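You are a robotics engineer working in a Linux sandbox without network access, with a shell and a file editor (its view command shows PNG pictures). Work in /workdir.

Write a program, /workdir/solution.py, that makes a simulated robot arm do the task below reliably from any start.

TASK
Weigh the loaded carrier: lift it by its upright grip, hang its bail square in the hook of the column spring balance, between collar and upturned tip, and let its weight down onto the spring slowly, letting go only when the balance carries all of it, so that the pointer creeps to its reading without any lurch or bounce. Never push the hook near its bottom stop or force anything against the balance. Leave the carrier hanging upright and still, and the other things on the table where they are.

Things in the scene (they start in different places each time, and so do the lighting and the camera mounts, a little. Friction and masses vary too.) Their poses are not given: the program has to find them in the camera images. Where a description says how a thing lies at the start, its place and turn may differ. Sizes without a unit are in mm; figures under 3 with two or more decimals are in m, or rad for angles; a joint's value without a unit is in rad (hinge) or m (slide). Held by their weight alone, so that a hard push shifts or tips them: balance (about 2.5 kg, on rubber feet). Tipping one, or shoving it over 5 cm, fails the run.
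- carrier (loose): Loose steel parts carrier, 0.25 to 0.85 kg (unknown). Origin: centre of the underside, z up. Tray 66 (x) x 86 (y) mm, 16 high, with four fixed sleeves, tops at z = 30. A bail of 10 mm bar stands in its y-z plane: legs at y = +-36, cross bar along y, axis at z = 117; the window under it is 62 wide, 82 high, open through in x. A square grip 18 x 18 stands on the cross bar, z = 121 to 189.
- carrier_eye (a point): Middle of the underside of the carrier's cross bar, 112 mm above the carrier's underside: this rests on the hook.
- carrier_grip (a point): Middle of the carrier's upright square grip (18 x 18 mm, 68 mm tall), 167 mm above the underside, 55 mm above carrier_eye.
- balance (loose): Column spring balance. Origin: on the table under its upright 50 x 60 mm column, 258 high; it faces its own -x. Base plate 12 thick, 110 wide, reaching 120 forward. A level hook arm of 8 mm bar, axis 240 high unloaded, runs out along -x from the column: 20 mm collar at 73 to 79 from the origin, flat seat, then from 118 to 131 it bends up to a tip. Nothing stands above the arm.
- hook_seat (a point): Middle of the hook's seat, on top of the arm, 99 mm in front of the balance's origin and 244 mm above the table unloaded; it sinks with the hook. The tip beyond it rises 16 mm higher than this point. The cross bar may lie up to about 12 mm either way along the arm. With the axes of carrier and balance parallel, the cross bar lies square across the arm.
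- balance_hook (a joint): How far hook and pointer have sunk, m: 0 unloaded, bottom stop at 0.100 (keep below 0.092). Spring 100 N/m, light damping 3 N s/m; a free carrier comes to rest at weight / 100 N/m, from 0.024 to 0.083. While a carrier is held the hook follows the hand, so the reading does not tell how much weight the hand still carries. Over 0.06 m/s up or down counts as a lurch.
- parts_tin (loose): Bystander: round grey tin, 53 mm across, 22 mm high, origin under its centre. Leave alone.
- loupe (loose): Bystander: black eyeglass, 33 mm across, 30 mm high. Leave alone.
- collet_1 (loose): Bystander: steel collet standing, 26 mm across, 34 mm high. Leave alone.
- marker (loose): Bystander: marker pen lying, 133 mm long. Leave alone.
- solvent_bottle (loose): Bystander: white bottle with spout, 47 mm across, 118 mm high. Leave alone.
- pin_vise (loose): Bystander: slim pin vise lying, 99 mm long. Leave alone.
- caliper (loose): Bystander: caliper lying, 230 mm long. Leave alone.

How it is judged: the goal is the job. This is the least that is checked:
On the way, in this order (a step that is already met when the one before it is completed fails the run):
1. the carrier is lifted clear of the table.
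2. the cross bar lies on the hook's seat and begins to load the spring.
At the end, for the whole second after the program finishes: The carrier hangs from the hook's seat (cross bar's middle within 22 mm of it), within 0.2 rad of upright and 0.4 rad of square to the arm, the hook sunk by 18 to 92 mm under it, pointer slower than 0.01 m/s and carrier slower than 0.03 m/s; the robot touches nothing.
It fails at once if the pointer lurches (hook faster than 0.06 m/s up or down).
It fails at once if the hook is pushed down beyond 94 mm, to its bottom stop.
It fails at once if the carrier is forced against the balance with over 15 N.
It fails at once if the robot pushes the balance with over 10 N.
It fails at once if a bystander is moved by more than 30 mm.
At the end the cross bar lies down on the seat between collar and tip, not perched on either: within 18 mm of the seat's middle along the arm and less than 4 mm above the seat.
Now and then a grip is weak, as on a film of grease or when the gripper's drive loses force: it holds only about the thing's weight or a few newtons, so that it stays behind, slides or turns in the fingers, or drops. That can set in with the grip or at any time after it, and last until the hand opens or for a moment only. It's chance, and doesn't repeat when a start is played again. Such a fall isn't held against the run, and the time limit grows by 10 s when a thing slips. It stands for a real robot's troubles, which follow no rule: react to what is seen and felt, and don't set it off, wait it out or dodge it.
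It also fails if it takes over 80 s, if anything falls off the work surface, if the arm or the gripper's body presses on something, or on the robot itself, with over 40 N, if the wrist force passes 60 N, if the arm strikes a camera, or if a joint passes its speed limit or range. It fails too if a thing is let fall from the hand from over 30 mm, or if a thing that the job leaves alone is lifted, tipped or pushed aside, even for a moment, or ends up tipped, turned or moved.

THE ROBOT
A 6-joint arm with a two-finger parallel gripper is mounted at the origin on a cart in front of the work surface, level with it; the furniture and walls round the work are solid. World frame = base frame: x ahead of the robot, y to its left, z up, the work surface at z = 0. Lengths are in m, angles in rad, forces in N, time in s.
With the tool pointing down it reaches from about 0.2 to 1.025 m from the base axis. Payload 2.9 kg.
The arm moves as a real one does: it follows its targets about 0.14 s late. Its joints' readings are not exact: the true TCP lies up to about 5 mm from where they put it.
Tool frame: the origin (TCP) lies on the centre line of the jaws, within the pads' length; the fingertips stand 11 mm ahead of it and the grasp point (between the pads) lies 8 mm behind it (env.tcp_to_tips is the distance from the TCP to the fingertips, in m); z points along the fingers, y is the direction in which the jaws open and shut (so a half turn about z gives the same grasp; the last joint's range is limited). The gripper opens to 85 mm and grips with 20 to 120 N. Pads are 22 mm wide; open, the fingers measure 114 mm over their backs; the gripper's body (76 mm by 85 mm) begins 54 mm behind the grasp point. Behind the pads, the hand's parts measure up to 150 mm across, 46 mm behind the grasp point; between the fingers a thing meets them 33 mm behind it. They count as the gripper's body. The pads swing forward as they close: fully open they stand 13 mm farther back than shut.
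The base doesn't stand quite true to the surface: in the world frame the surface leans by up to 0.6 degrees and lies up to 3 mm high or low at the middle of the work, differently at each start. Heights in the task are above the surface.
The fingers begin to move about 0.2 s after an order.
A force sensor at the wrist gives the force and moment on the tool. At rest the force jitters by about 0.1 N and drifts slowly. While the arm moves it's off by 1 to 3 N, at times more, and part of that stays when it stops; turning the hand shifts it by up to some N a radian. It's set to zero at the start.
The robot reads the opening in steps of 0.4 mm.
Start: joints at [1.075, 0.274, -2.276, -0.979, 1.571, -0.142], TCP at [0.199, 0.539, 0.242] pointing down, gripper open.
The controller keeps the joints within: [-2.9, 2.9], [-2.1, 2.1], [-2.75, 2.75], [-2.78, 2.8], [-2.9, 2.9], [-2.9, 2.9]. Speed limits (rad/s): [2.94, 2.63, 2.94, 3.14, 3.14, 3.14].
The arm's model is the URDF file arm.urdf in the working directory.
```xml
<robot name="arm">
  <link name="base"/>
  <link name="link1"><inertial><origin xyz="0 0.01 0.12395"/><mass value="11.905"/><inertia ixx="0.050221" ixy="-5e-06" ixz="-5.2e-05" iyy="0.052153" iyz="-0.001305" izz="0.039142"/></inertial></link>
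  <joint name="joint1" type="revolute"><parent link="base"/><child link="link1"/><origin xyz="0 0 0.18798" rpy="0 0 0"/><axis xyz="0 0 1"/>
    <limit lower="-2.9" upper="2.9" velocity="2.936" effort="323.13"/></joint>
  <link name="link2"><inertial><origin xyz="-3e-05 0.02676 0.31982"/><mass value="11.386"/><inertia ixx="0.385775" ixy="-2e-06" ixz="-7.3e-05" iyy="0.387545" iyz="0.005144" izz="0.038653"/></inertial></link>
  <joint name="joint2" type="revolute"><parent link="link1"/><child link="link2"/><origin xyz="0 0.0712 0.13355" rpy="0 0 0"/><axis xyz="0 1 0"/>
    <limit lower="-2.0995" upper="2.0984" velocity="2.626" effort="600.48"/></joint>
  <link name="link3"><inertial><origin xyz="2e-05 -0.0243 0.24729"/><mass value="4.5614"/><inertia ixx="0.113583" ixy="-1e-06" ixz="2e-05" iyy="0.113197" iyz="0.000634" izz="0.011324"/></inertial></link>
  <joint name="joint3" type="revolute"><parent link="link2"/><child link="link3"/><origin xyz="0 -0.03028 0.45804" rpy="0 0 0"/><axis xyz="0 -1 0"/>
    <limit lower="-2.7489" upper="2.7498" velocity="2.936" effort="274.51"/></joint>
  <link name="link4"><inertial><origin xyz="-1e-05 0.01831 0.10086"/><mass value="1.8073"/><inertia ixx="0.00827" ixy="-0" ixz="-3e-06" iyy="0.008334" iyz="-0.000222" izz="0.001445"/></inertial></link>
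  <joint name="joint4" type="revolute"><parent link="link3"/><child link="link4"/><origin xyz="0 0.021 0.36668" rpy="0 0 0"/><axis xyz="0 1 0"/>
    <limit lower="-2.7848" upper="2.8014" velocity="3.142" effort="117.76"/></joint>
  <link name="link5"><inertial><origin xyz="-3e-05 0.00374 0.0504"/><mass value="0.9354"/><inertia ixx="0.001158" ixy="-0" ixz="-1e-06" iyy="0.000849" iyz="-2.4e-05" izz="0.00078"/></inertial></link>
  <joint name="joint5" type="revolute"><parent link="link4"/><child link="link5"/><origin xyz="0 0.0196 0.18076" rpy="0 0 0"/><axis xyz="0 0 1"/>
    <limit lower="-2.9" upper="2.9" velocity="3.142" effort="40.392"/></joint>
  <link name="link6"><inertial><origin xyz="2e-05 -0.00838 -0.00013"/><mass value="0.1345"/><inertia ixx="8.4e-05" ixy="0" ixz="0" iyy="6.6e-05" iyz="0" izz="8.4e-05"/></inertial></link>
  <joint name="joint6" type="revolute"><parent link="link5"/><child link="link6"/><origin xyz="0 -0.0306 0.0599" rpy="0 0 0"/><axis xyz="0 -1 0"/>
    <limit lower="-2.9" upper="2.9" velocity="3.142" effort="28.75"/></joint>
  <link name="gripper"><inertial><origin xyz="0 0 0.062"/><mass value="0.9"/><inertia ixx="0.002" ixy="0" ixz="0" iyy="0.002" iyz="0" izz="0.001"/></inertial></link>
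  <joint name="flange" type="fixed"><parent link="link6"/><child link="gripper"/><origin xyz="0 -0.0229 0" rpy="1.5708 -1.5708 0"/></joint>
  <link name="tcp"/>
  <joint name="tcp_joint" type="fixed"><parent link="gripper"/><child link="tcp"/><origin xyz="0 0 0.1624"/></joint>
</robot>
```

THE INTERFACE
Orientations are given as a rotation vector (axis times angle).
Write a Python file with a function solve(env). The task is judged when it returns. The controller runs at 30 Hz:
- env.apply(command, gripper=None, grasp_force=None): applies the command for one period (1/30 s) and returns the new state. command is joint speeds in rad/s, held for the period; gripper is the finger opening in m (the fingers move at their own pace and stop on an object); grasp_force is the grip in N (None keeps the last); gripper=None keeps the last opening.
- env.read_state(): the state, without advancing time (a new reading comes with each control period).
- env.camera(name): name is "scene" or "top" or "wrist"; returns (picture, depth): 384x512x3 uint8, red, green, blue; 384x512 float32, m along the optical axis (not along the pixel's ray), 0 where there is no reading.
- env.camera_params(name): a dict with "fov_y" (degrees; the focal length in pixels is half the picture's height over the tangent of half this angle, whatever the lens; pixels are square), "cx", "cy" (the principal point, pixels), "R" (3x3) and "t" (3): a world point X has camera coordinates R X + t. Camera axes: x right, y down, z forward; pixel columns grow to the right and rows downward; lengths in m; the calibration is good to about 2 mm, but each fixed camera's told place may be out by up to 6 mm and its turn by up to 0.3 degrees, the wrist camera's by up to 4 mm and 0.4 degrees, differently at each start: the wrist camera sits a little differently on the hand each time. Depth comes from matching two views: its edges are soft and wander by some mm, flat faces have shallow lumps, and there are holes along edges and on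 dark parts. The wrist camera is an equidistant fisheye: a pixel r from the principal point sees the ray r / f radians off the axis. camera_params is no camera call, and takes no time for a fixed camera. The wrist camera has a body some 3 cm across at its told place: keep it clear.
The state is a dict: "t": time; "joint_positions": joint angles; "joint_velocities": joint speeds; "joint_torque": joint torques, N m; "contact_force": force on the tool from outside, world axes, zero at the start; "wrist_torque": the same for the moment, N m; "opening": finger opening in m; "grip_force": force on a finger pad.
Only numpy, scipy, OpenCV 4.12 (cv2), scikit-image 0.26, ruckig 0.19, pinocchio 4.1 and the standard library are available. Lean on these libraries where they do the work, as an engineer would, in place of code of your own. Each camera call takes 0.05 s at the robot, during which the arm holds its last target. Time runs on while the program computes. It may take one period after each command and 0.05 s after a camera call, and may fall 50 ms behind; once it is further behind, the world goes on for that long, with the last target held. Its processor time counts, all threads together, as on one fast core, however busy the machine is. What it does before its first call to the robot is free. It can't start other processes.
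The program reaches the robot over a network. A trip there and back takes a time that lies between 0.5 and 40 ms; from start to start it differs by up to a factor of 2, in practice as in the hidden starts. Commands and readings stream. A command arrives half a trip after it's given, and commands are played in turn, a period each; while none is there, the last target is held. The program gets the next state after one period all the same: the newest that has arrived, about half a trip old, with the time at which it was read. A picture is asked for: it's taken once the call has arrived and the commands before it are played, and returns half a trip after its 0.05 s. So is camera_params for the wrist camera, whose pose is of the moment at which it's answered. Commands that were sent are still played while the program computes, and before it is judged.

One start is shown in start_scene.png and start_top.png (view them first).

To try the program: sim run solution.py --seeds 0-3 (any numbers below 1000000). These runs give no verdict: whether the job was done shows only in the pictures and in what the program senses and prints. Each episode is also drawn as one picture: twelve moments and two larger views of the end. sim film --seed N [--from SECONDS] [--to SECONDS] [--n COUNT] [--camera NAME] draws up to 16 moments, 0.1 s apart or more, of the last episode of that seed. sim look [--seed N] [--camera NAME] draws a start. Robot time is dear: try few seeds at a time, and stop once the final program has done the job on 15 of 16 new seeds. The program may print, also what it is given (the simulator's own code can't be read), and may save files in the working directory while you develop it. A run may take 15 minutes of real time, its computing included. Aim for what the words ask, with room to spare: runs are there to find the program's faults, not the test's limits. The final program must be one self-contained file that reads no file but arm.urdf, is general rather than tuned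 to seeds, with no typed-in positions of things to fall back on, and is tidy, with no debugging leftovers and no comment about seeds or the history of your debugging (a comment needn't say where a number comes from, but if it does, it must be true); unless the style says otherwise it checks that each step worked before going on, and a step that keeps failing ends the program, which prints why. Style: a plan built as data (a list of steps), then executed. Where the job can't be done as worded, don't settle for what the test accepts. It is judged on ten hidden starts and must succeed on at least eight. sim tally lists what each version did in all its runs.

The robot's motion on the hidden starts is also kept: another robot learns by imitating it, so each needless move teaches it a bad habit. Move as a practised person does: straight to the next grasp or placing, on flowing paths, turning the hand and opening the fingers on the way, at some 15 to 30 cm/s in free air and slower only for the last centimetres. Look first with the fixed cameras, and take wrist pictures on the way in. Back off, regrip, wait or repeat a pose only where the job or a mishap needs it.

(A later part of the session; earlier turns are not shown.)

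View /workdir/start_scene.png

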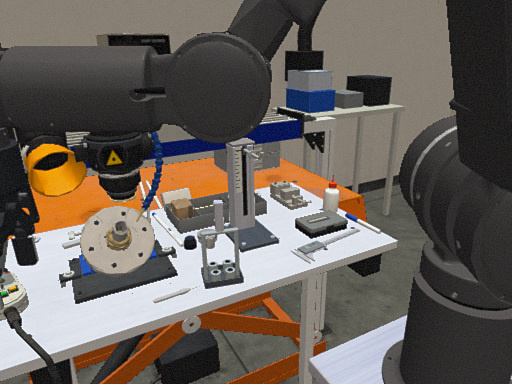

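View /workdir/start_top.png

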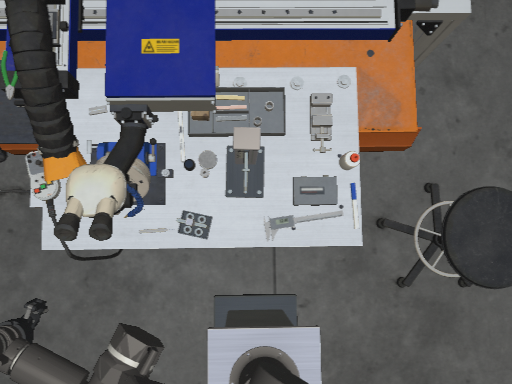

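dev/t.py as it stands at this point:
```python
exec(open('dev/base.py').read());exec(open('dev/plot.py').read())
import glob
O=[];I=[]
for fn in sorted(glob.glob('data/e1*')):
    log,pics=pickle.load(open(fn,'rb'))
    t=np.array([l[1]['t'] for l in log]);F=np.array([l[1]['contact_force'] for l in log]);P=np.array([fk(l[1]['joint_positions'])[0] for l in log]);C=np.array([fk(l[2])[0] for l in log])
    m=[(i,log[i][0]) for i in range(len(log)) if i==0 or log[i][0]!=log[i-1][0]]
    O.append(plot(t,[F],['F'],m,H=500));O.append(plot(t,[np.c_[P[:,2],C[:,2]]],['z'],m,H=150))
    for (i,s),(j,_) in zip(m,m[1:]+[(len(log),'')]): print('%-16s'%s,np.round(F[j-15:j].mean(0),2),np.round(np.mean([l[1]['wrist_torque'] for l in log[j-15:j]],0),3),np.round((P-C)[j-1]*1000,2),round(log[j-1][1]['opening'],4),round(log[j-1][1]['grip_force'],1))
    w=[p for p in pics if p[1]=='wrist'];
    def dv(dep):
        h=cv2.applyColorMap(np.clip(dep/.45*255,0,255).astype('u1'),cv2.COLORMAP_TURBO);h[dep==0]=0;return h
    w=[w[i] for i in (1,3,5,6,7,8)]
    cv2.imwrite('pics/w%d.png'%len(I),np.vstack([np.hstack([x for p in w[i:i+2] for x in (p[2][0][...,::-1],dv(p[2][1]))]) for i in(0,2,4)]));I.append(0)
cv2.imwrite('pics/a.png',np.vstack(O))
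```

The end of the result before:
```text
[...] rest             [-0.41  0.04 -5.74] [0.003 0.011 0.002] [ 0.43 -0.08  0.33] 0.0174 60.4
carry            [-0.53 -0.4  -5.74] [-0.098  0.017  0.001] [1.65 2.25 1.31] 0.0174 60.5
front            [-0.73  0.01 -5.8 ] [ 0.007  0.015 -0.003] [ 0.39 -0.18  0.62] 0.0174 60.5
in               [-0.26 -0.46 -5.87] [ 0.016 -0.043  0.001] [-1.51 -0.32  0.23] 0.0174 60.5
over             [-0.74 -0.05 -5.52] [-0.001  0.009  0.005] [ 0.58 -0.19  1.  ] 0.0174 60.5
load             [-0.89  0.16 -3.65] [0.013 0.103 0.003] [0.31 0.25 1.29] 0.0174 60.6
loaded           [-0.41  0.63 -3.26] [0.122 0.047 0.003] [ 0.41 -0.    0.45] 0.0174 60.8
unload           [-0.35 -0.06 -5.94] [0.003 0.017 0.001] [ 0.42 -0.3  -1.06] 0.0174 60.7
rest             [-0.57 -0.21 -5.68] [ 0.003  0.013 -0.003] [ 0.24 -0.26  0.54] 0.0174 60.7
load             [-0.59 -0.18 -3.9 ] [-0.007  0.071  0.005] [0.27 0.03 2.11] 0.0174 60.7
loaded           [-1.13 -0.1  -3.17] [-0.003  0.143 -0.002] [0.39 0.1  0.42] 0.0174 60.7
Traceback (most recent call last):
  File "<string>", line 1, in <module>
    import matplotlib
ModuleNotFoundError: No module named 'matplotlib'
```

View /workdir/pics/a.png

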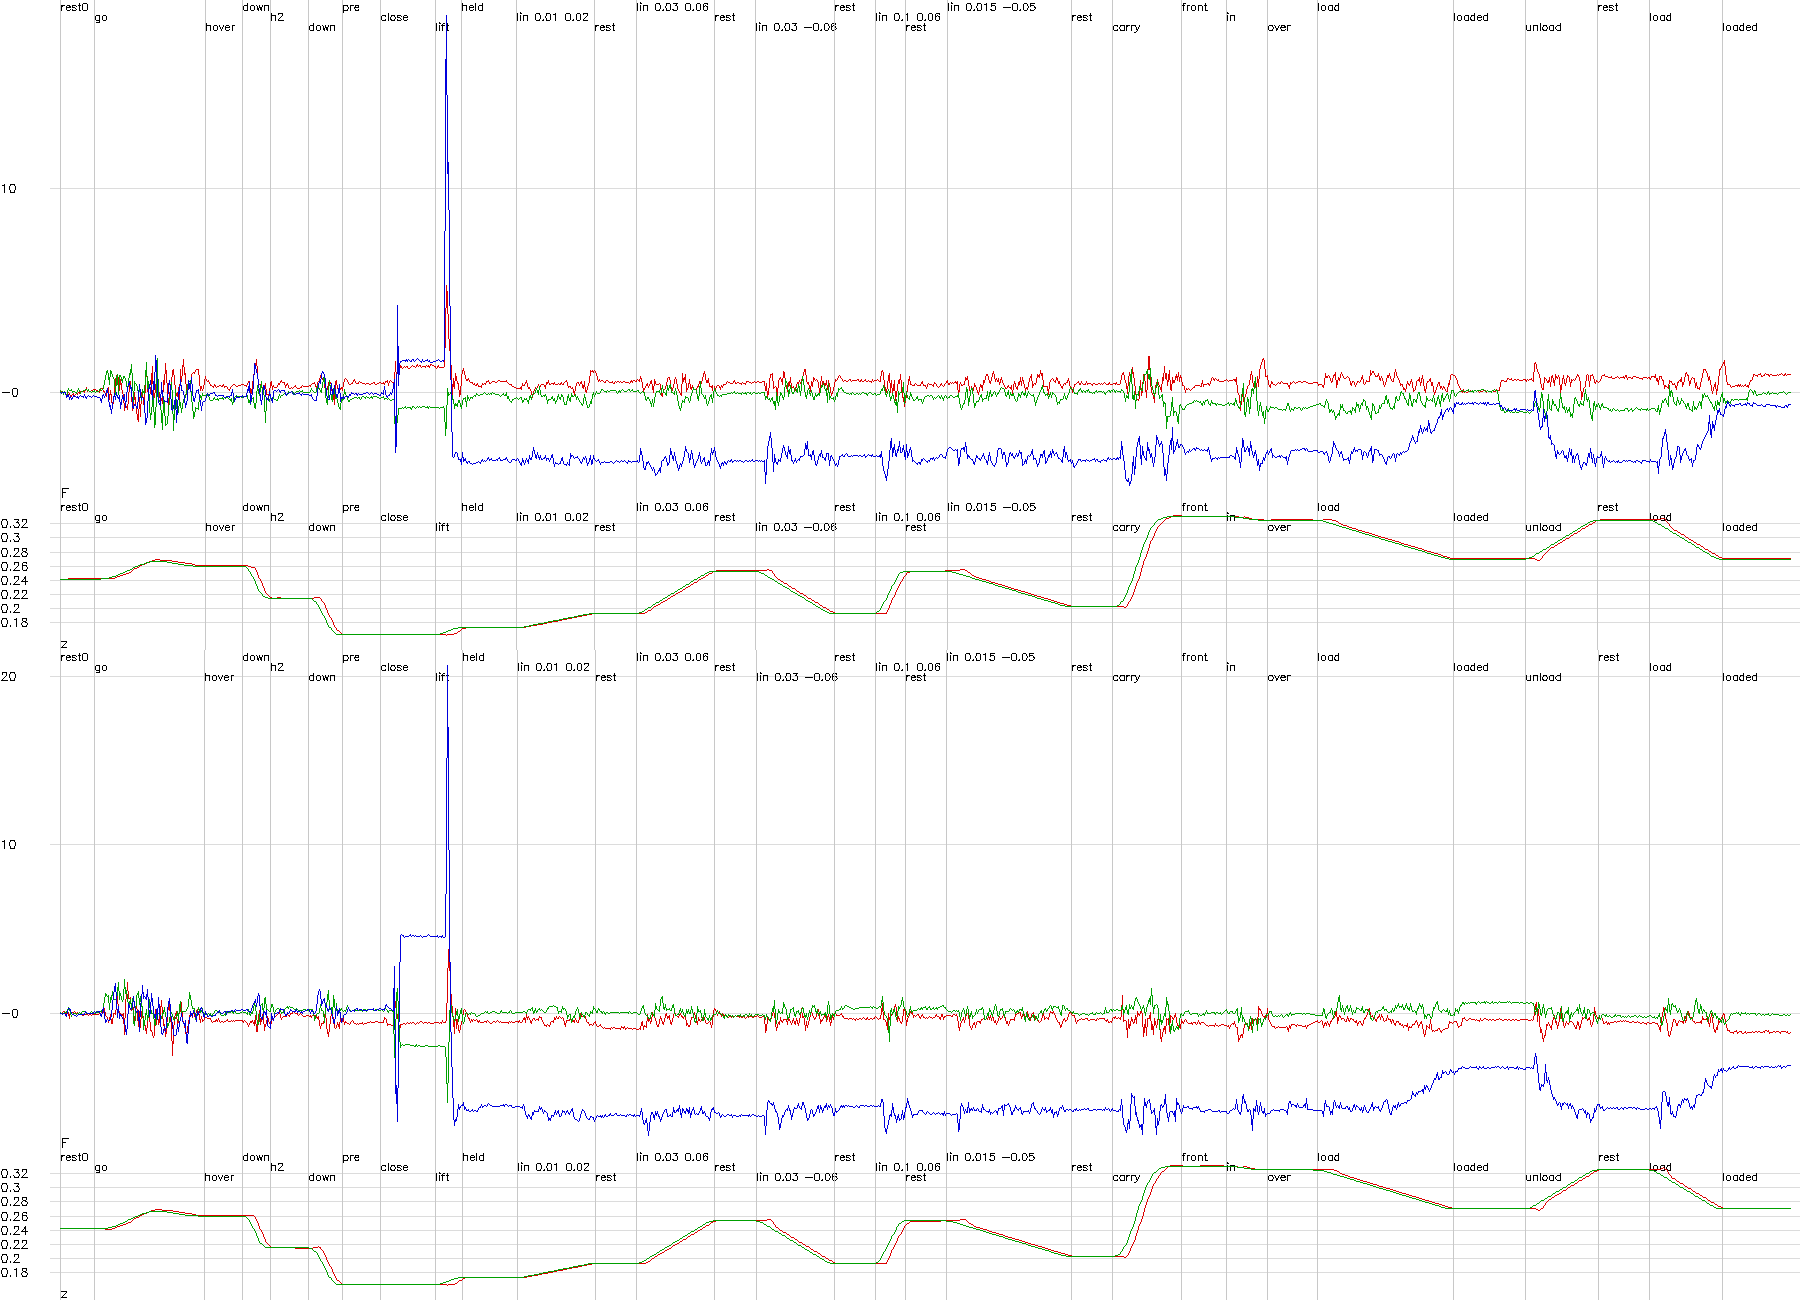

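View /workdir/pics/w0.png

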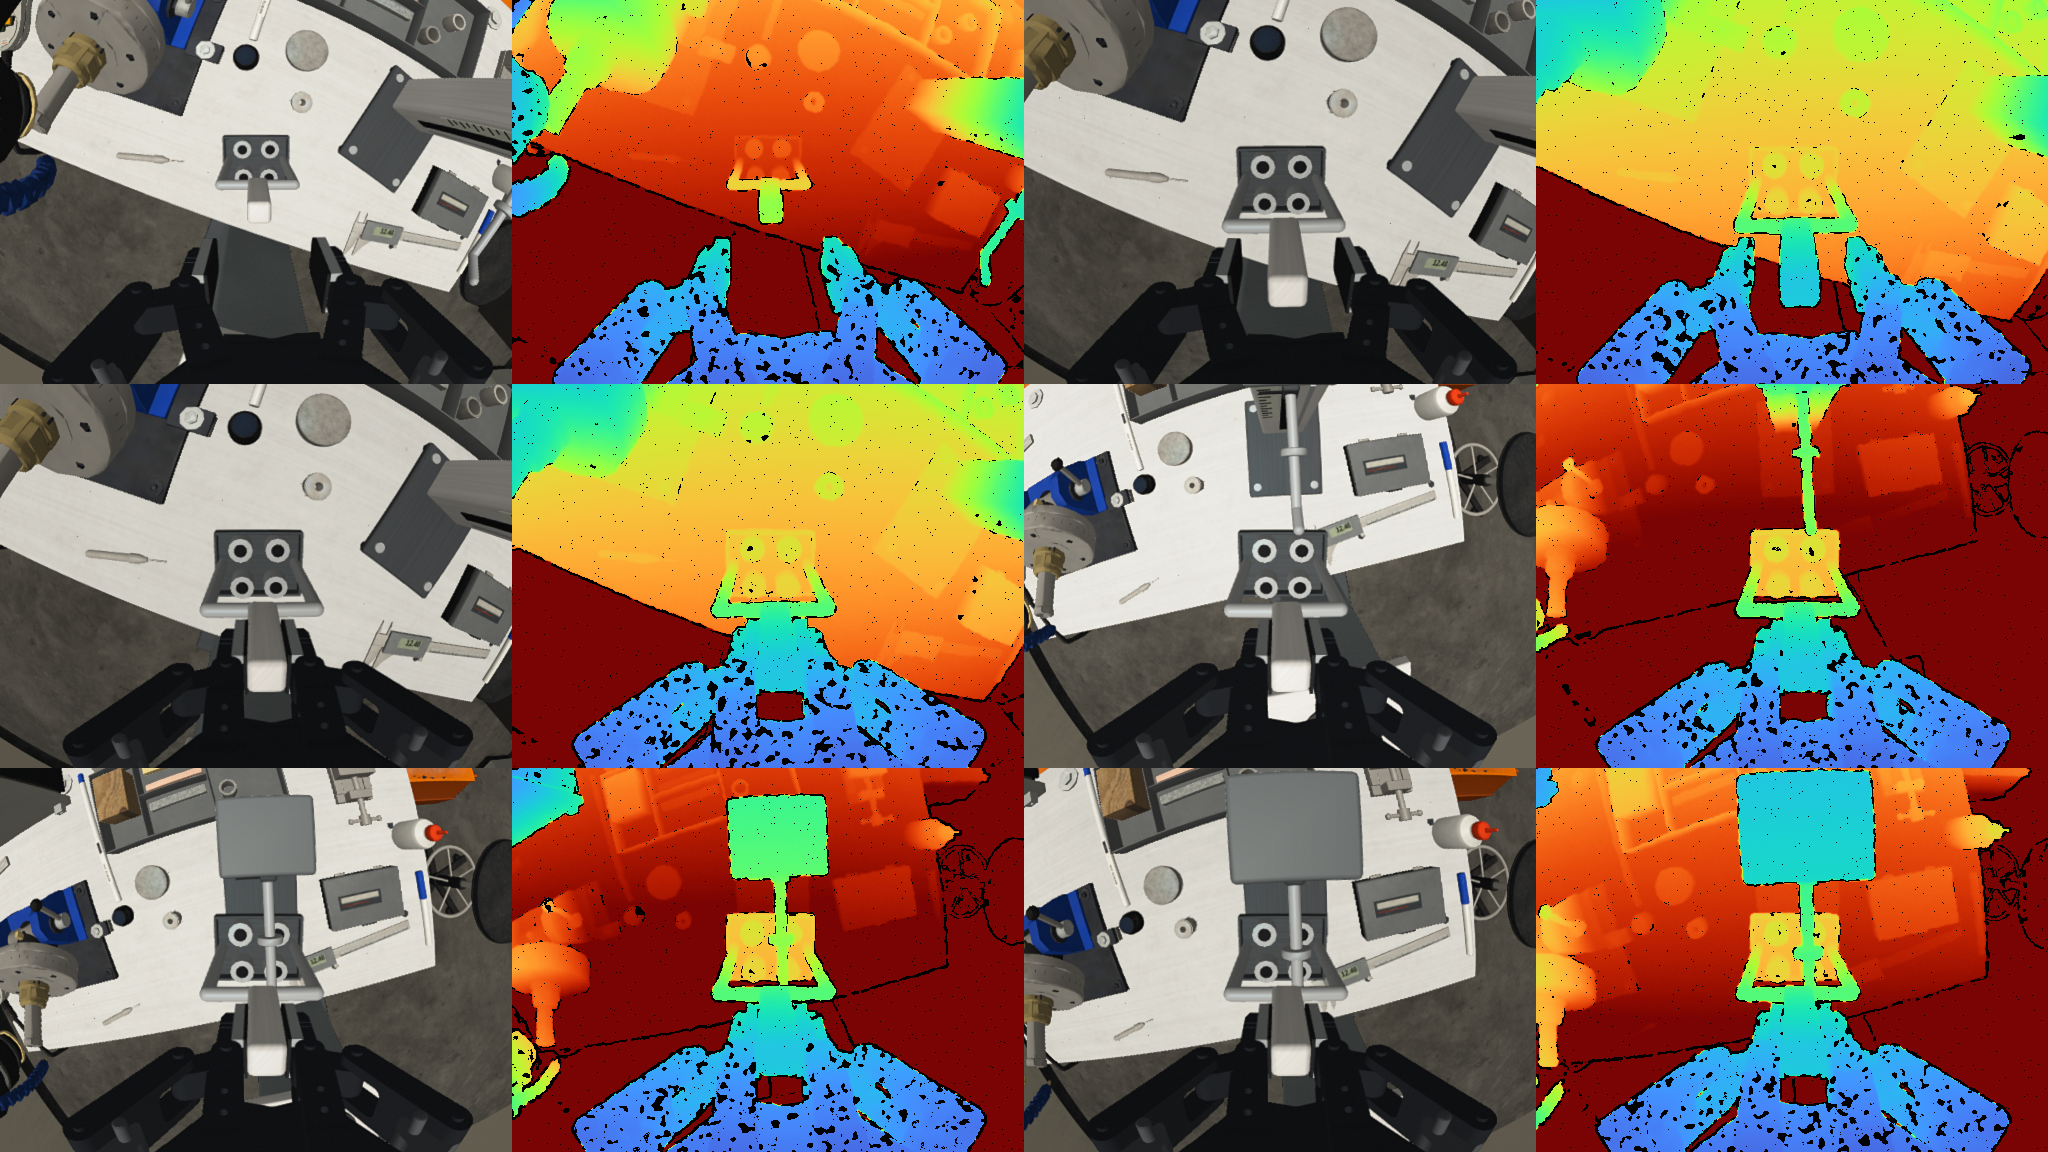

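```bash
cd /workdir; cat > dev/t.py <<'E'
exec(open('dev/base.py').read());exec(open('dev/plot.py').read())
import glob
O=[]
for fn in sorted(glob.glob('data/e1*')):
    log,pics=pickle.load(open(fn,'rb'))
    t=np.array([l[1]['t'] for l in log]);F=np.array([l[1]['contact_force'] for l in log]);Q=np.array([l[1]['joint_positions'] for l in log]);QC=np.array([l[2] for l in log]);P=np.array([fk(q)[0] for q in Q]);C=np.array([fk(q)[0] for q in QC])
    m=[(i,log[i][0]) for i in range(len(log)) if i==0 or log[i][0]!=log[i-1][0]]
    V=np.array([(pin.computeFrameJacobian(M,D,l[1]['joint_positions'],TCP,pin.LOCAL_WORLD_ALIGNED)@l[1]['joint_velocities'])[:3] for l in log])
    for (i,s),(j,_) in zip(m,m[1:]+[(len(log),'')]):
        f=F[i+8:j,2];f0=f-f.mean()
        print('%-16s'%s,j-i,np.round(F[i+8:j].mean(0),2),np.round(F[i+8:j].std(0),2),np.round([f0[k:]@f0[:-k]/(f0@f0) for k in (1,2,4)],2))
    if not O:
      a=[i for i,s in m if s=='over'][0];b=len(log)
      for a,b in ((a,b),([i for i,s in m if s=='close'][0],[i for i,s in m if s=='carry'][0])):
        mm=[(i-a,s) for i,s in m if a<=i<b]
        O.append(plot(t[a:b],[np.c_[V[a:b],np.gradient(C[a:b,2],t[a:b])].clip(-.07,.07),((P[5:]-C[:-5])*1000)[a-5:b-5],((Q[5:]-QC[:-5])*1000)[a-5:b-5].clip(-8,8)],['v','err','qerr'],mm,H=230))
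cv2.imwrite('pics/a.png',np.vstack(O))
print(np.diff(t)[:60].round(3))
E
python3 dev/t.py
```

View /workdir/pics/a.png

```text
rest0            30 [-0.01  0.06 -0.22] [0.11 0.06 0.06] [-0.09 -0.14  0.07]
go               96 [ 0.15 -0.05 -0.22] [0.64 0.79 0.55] [ 0.5   0.17 -0.13]
hover            30 [ 0.29 -0.31 -0.18] [0.07 0.09 0.11] [ 0.19 -0.16 -0.2 ]
down             24 [ 0.47 -0.28  0.26] [0.5  0.46 0.59] [ 0.67  0.2  -0.15]
h2               30 [ 0.31 -0.04 -0.03] [0.11 0.09 0.07] [ 0.47  0.34 -0.05]
down             30 [ 0.31 -0.08  0.17] [0.34 0.42 0.43] [ 0.56  0.33 -0.06]
pre              30 [ 0.45 -0.26 -0.07] [0.05 0.05 0.04] [ 0.02 -0.14  0.1 ]
close            45 [ 1.15 -0.78  1.16] [0.29 0.37 1.18] [0.24 0.1  0.19]
lift             23 [ 1.47 -0.55  2.15] [1.69 0.57 7.32] [ 0.77  0.5  -0.03]
held             45 [ 0.45 -0.14 -3.35] [0.09 0.11 0.09] [0.65 0.46 0.32]
lin 0.01 0.02    68 [ 0.37 -0.28 -3.29] [0.25 0.21 0.18] [0.36 0.13 0.18]
rest             36 [ 0.5   0.07 -3.41] [0.04 0.04 0.04] [ 0.15 -0.14  0.26]
lin 0.03 0.06    68 [ 0.37 -0.18 -3.39] [0.28 0.3  0.33] [0.62 0.4  0.2 ]
rest             36 [ 0.47 -0.05 -3.38] [0.05 0.04 0.06] [ 0.02  0.28 -0.11]
lin 0.03 -0.06   68 [ 0.43 -0.06 -3.12] [0.31 0.32 0.39] [ 0.43  0.09 -0.22]
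rest             36 [ 0.57 -0.06 -3.11] [0.04 0.05 0.04] [-0.04 -0.36  0.07]
lin 0.1 0.06     26 [ 0.21 -0.17 -3.06] [0.45 0.33 0.54] [ 0.62  0.34 -0.22]
rest             36 [ 0.36 -0.27 -3.29] [0.07 0.1  0.13] [0.74 0.65 0.33]
lin 0.015 -0.05  108 [ 0.43 -0.18 -3.15] [0.25 0.24 0.25] [ 0.46  0.08 -0.11]
rest             36 [ 0.42  0.03 -3.33] [0.04 0.06 0.05] [ 0.16 -0.03 -0.11]
carry            60 [ 0.51 -0.17 -3.11] [0.49 0.69 0.69] [0.68 0.48 0.16]
front            36 [ 0.43 -0.52 -2.98] [0.16 0.08 0.21] [0.85 0.73 0.55]
in               36 [ 0.46 -0.52 -3.06] [0.63 0.52 0.38] [0.49 0.2  0.28]
over             36 [ 0.46 -0.8  -2.98] [0.07 0.09 0.2 ] [0.83 0.73 0.45]
load             118 [ 0.54 -0.57 -2.55] [0.27 0.33 0.75] [0.93 0.88 0.8 ]
loaded           60 [ 0.25 -0.31 -0.65] [0.26 0.49 0.15] [0.87 0.87 0.74]
unload           63 [ 0.61 -0.65 -2.64] [0.34 0.32 0.96] [0.85 0.74 0.55]
rest             45 [ 0.72 -0.85 -3.39] [0.05 0.05 0.04] [ 0.06  0.09 -0.  ]
load             63 [ 0.55 -0.49 -2.59] [0.29 0.27 0.8 ] [0.83 0.69 0.45]
loaded           60 [ 0.67 -0.13 -0.63] [0.26 0.15 0.06] [0.44 0.36 0.3 ]
rest0            30 [-0.05  0.01 -0.03] [0.09 0.09 0.1 ] [ 0.55  0.1  -0.08]
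go               96 [-0.24  0.3  -0.11] [0.66 0.61 0.73] [0.66 0.41 0.16]
hover            30 [-0.47  0.02  0.06] [0.05 0.08 0.08] [0.52 0.31 0.17]
down             24 [-0.52  0.14  0.21] [0.35 0.47 0.58] [0.59 0.18 0.16]
h2               30 [-0.11  0.23  0.09] [0.11 0.11 0.1 ] [ 0.35  0.03 -0.4 ]
down             30 [-0.57  0.28  0.32] [0.4  0.43 0.57] [0.7  0.5  0.25]
pre              30 [-0.58  0.18  0.19] [0.05 0.04 0.05] [ 0.21  0.12 -0.14]
close            45 [-0.54 -1.54  3.18] [0.29 0.94 2.87] [0.75 0.56 0.28]
lift             23 [ 0.32 -0.95  0.28] [1.54 1.62 8.37] [0.83 0.54 0.02]
held             45 [-0.51  0.01 -5.56] [0.06 0.08 0.12] [0.75 0.68 0.36]
lin 0.01 0.02    68 [-0.44  0.1  -6.02] [0.19 0.22 0.23] [0.65 0.45 0.08]
rest             36 [-0.91  0.02 -6.07] [0.04 0.03 0.05] [-0.15  0.04  0.29]
lin 0.03 0.06    68 [-0.39  0.03 -5.99] [0.25 0.31 0.31] [ 0.55  0.27 -0.03]
rest             36 [-0.22 -0.16 -6.09] [0.04 0.06 0.04] [-0.13 -0.   -0.16]
lin 0.03 -0.06   68 [-0.38  0.03 -5.79] [0.3  0.28 0.4 ] [ 0.57  0.23 -0.01]
rest             36 [-0.34  0.33 -5.53] [0.04 0.04 0.04] [-0.09 -0.19  0.39]
lin 0.1 0.06     26 [-0.18 -0.   -6.26] [0.38 0.55 0.39] [ 0.45  0.24 -0.17]
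rest             36 [-0.22  0.29 -5.94] [0.09 0.09 0.09] [ 0.34  0.15 -0.02]
lin 0.015 -0.05  108 [-0.34  0.06 -5.79] [0.25 0.23 0.24] [ 0.42  0.08 -0.03]
rest             36 [-0.39 -0.   -5.74] [0.07 0.1  0.05] [-0.02  0.06 -0.44]
carry            60 [-0.54  0.1  -5.92] [0.5  0.61 0.62] [ 0.53  0.27 -0.2 ]
front            36 [-0.66 -0.03 -5.75] [0.09 0.07 0.1 ] [0.67 0.46 0.22]
in               36 [-0.61 -0.38 -5.71] [0.51 0.35 0.42] [ 0.38  0.07 -0.08]
over             36 [-0.8  -0.09 -5.6 ] [0.09 0.08 0.2 ] [0.38 0.29 0.12]
load             118 [-0.57  0.16 -5.11] [0.31 0.25 0.74] [0.94 0.89 0.81]
loaded           60 [-0.39  0.62 -3.24] [0.05 0.04 0.04] [-0.09 -0.16  0.03]
unload           63 [-0.52  0.01 -5.17] [0.42 0.28 0.93] [0.86 0.73 0.55]
rest             45 [-0.54 -0.2  -5.66] [0.06 0.04 0.05] [0.1  0.04 0.2 ]
load             63 [-0.53 -0.02 -4.97] [0.36 0.36 0.82] [0.84 0.67 0.47]
loaded           60 [-1.13 -0.07 -3.19] [0.04 0.05 0.05] [ 0.21  0.04 -0.08]
[0.033 0.033 0.033 0.033 0.033 0.033 0.033 0.033 0.033 0.033 0.033 0.033
 0.033 0.033 0.033 0.033 0.033 0.033 0.033 0.033 0.033 0.033 0.033 0.033
 0.033 0.033 0.033 0.033 0.033 0.033 0.033 0.033 0.033 0.033 0.033 0.033
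 0.033 0.033 0.033 0.033 0.033 0.033 0.033 0.033 0.033 0.033 0.033 0.033
 0.033 0.033 0.033 0.033 0.033 0.033 0.033 0.033 0.033 0.033 0.033 0.033]
```

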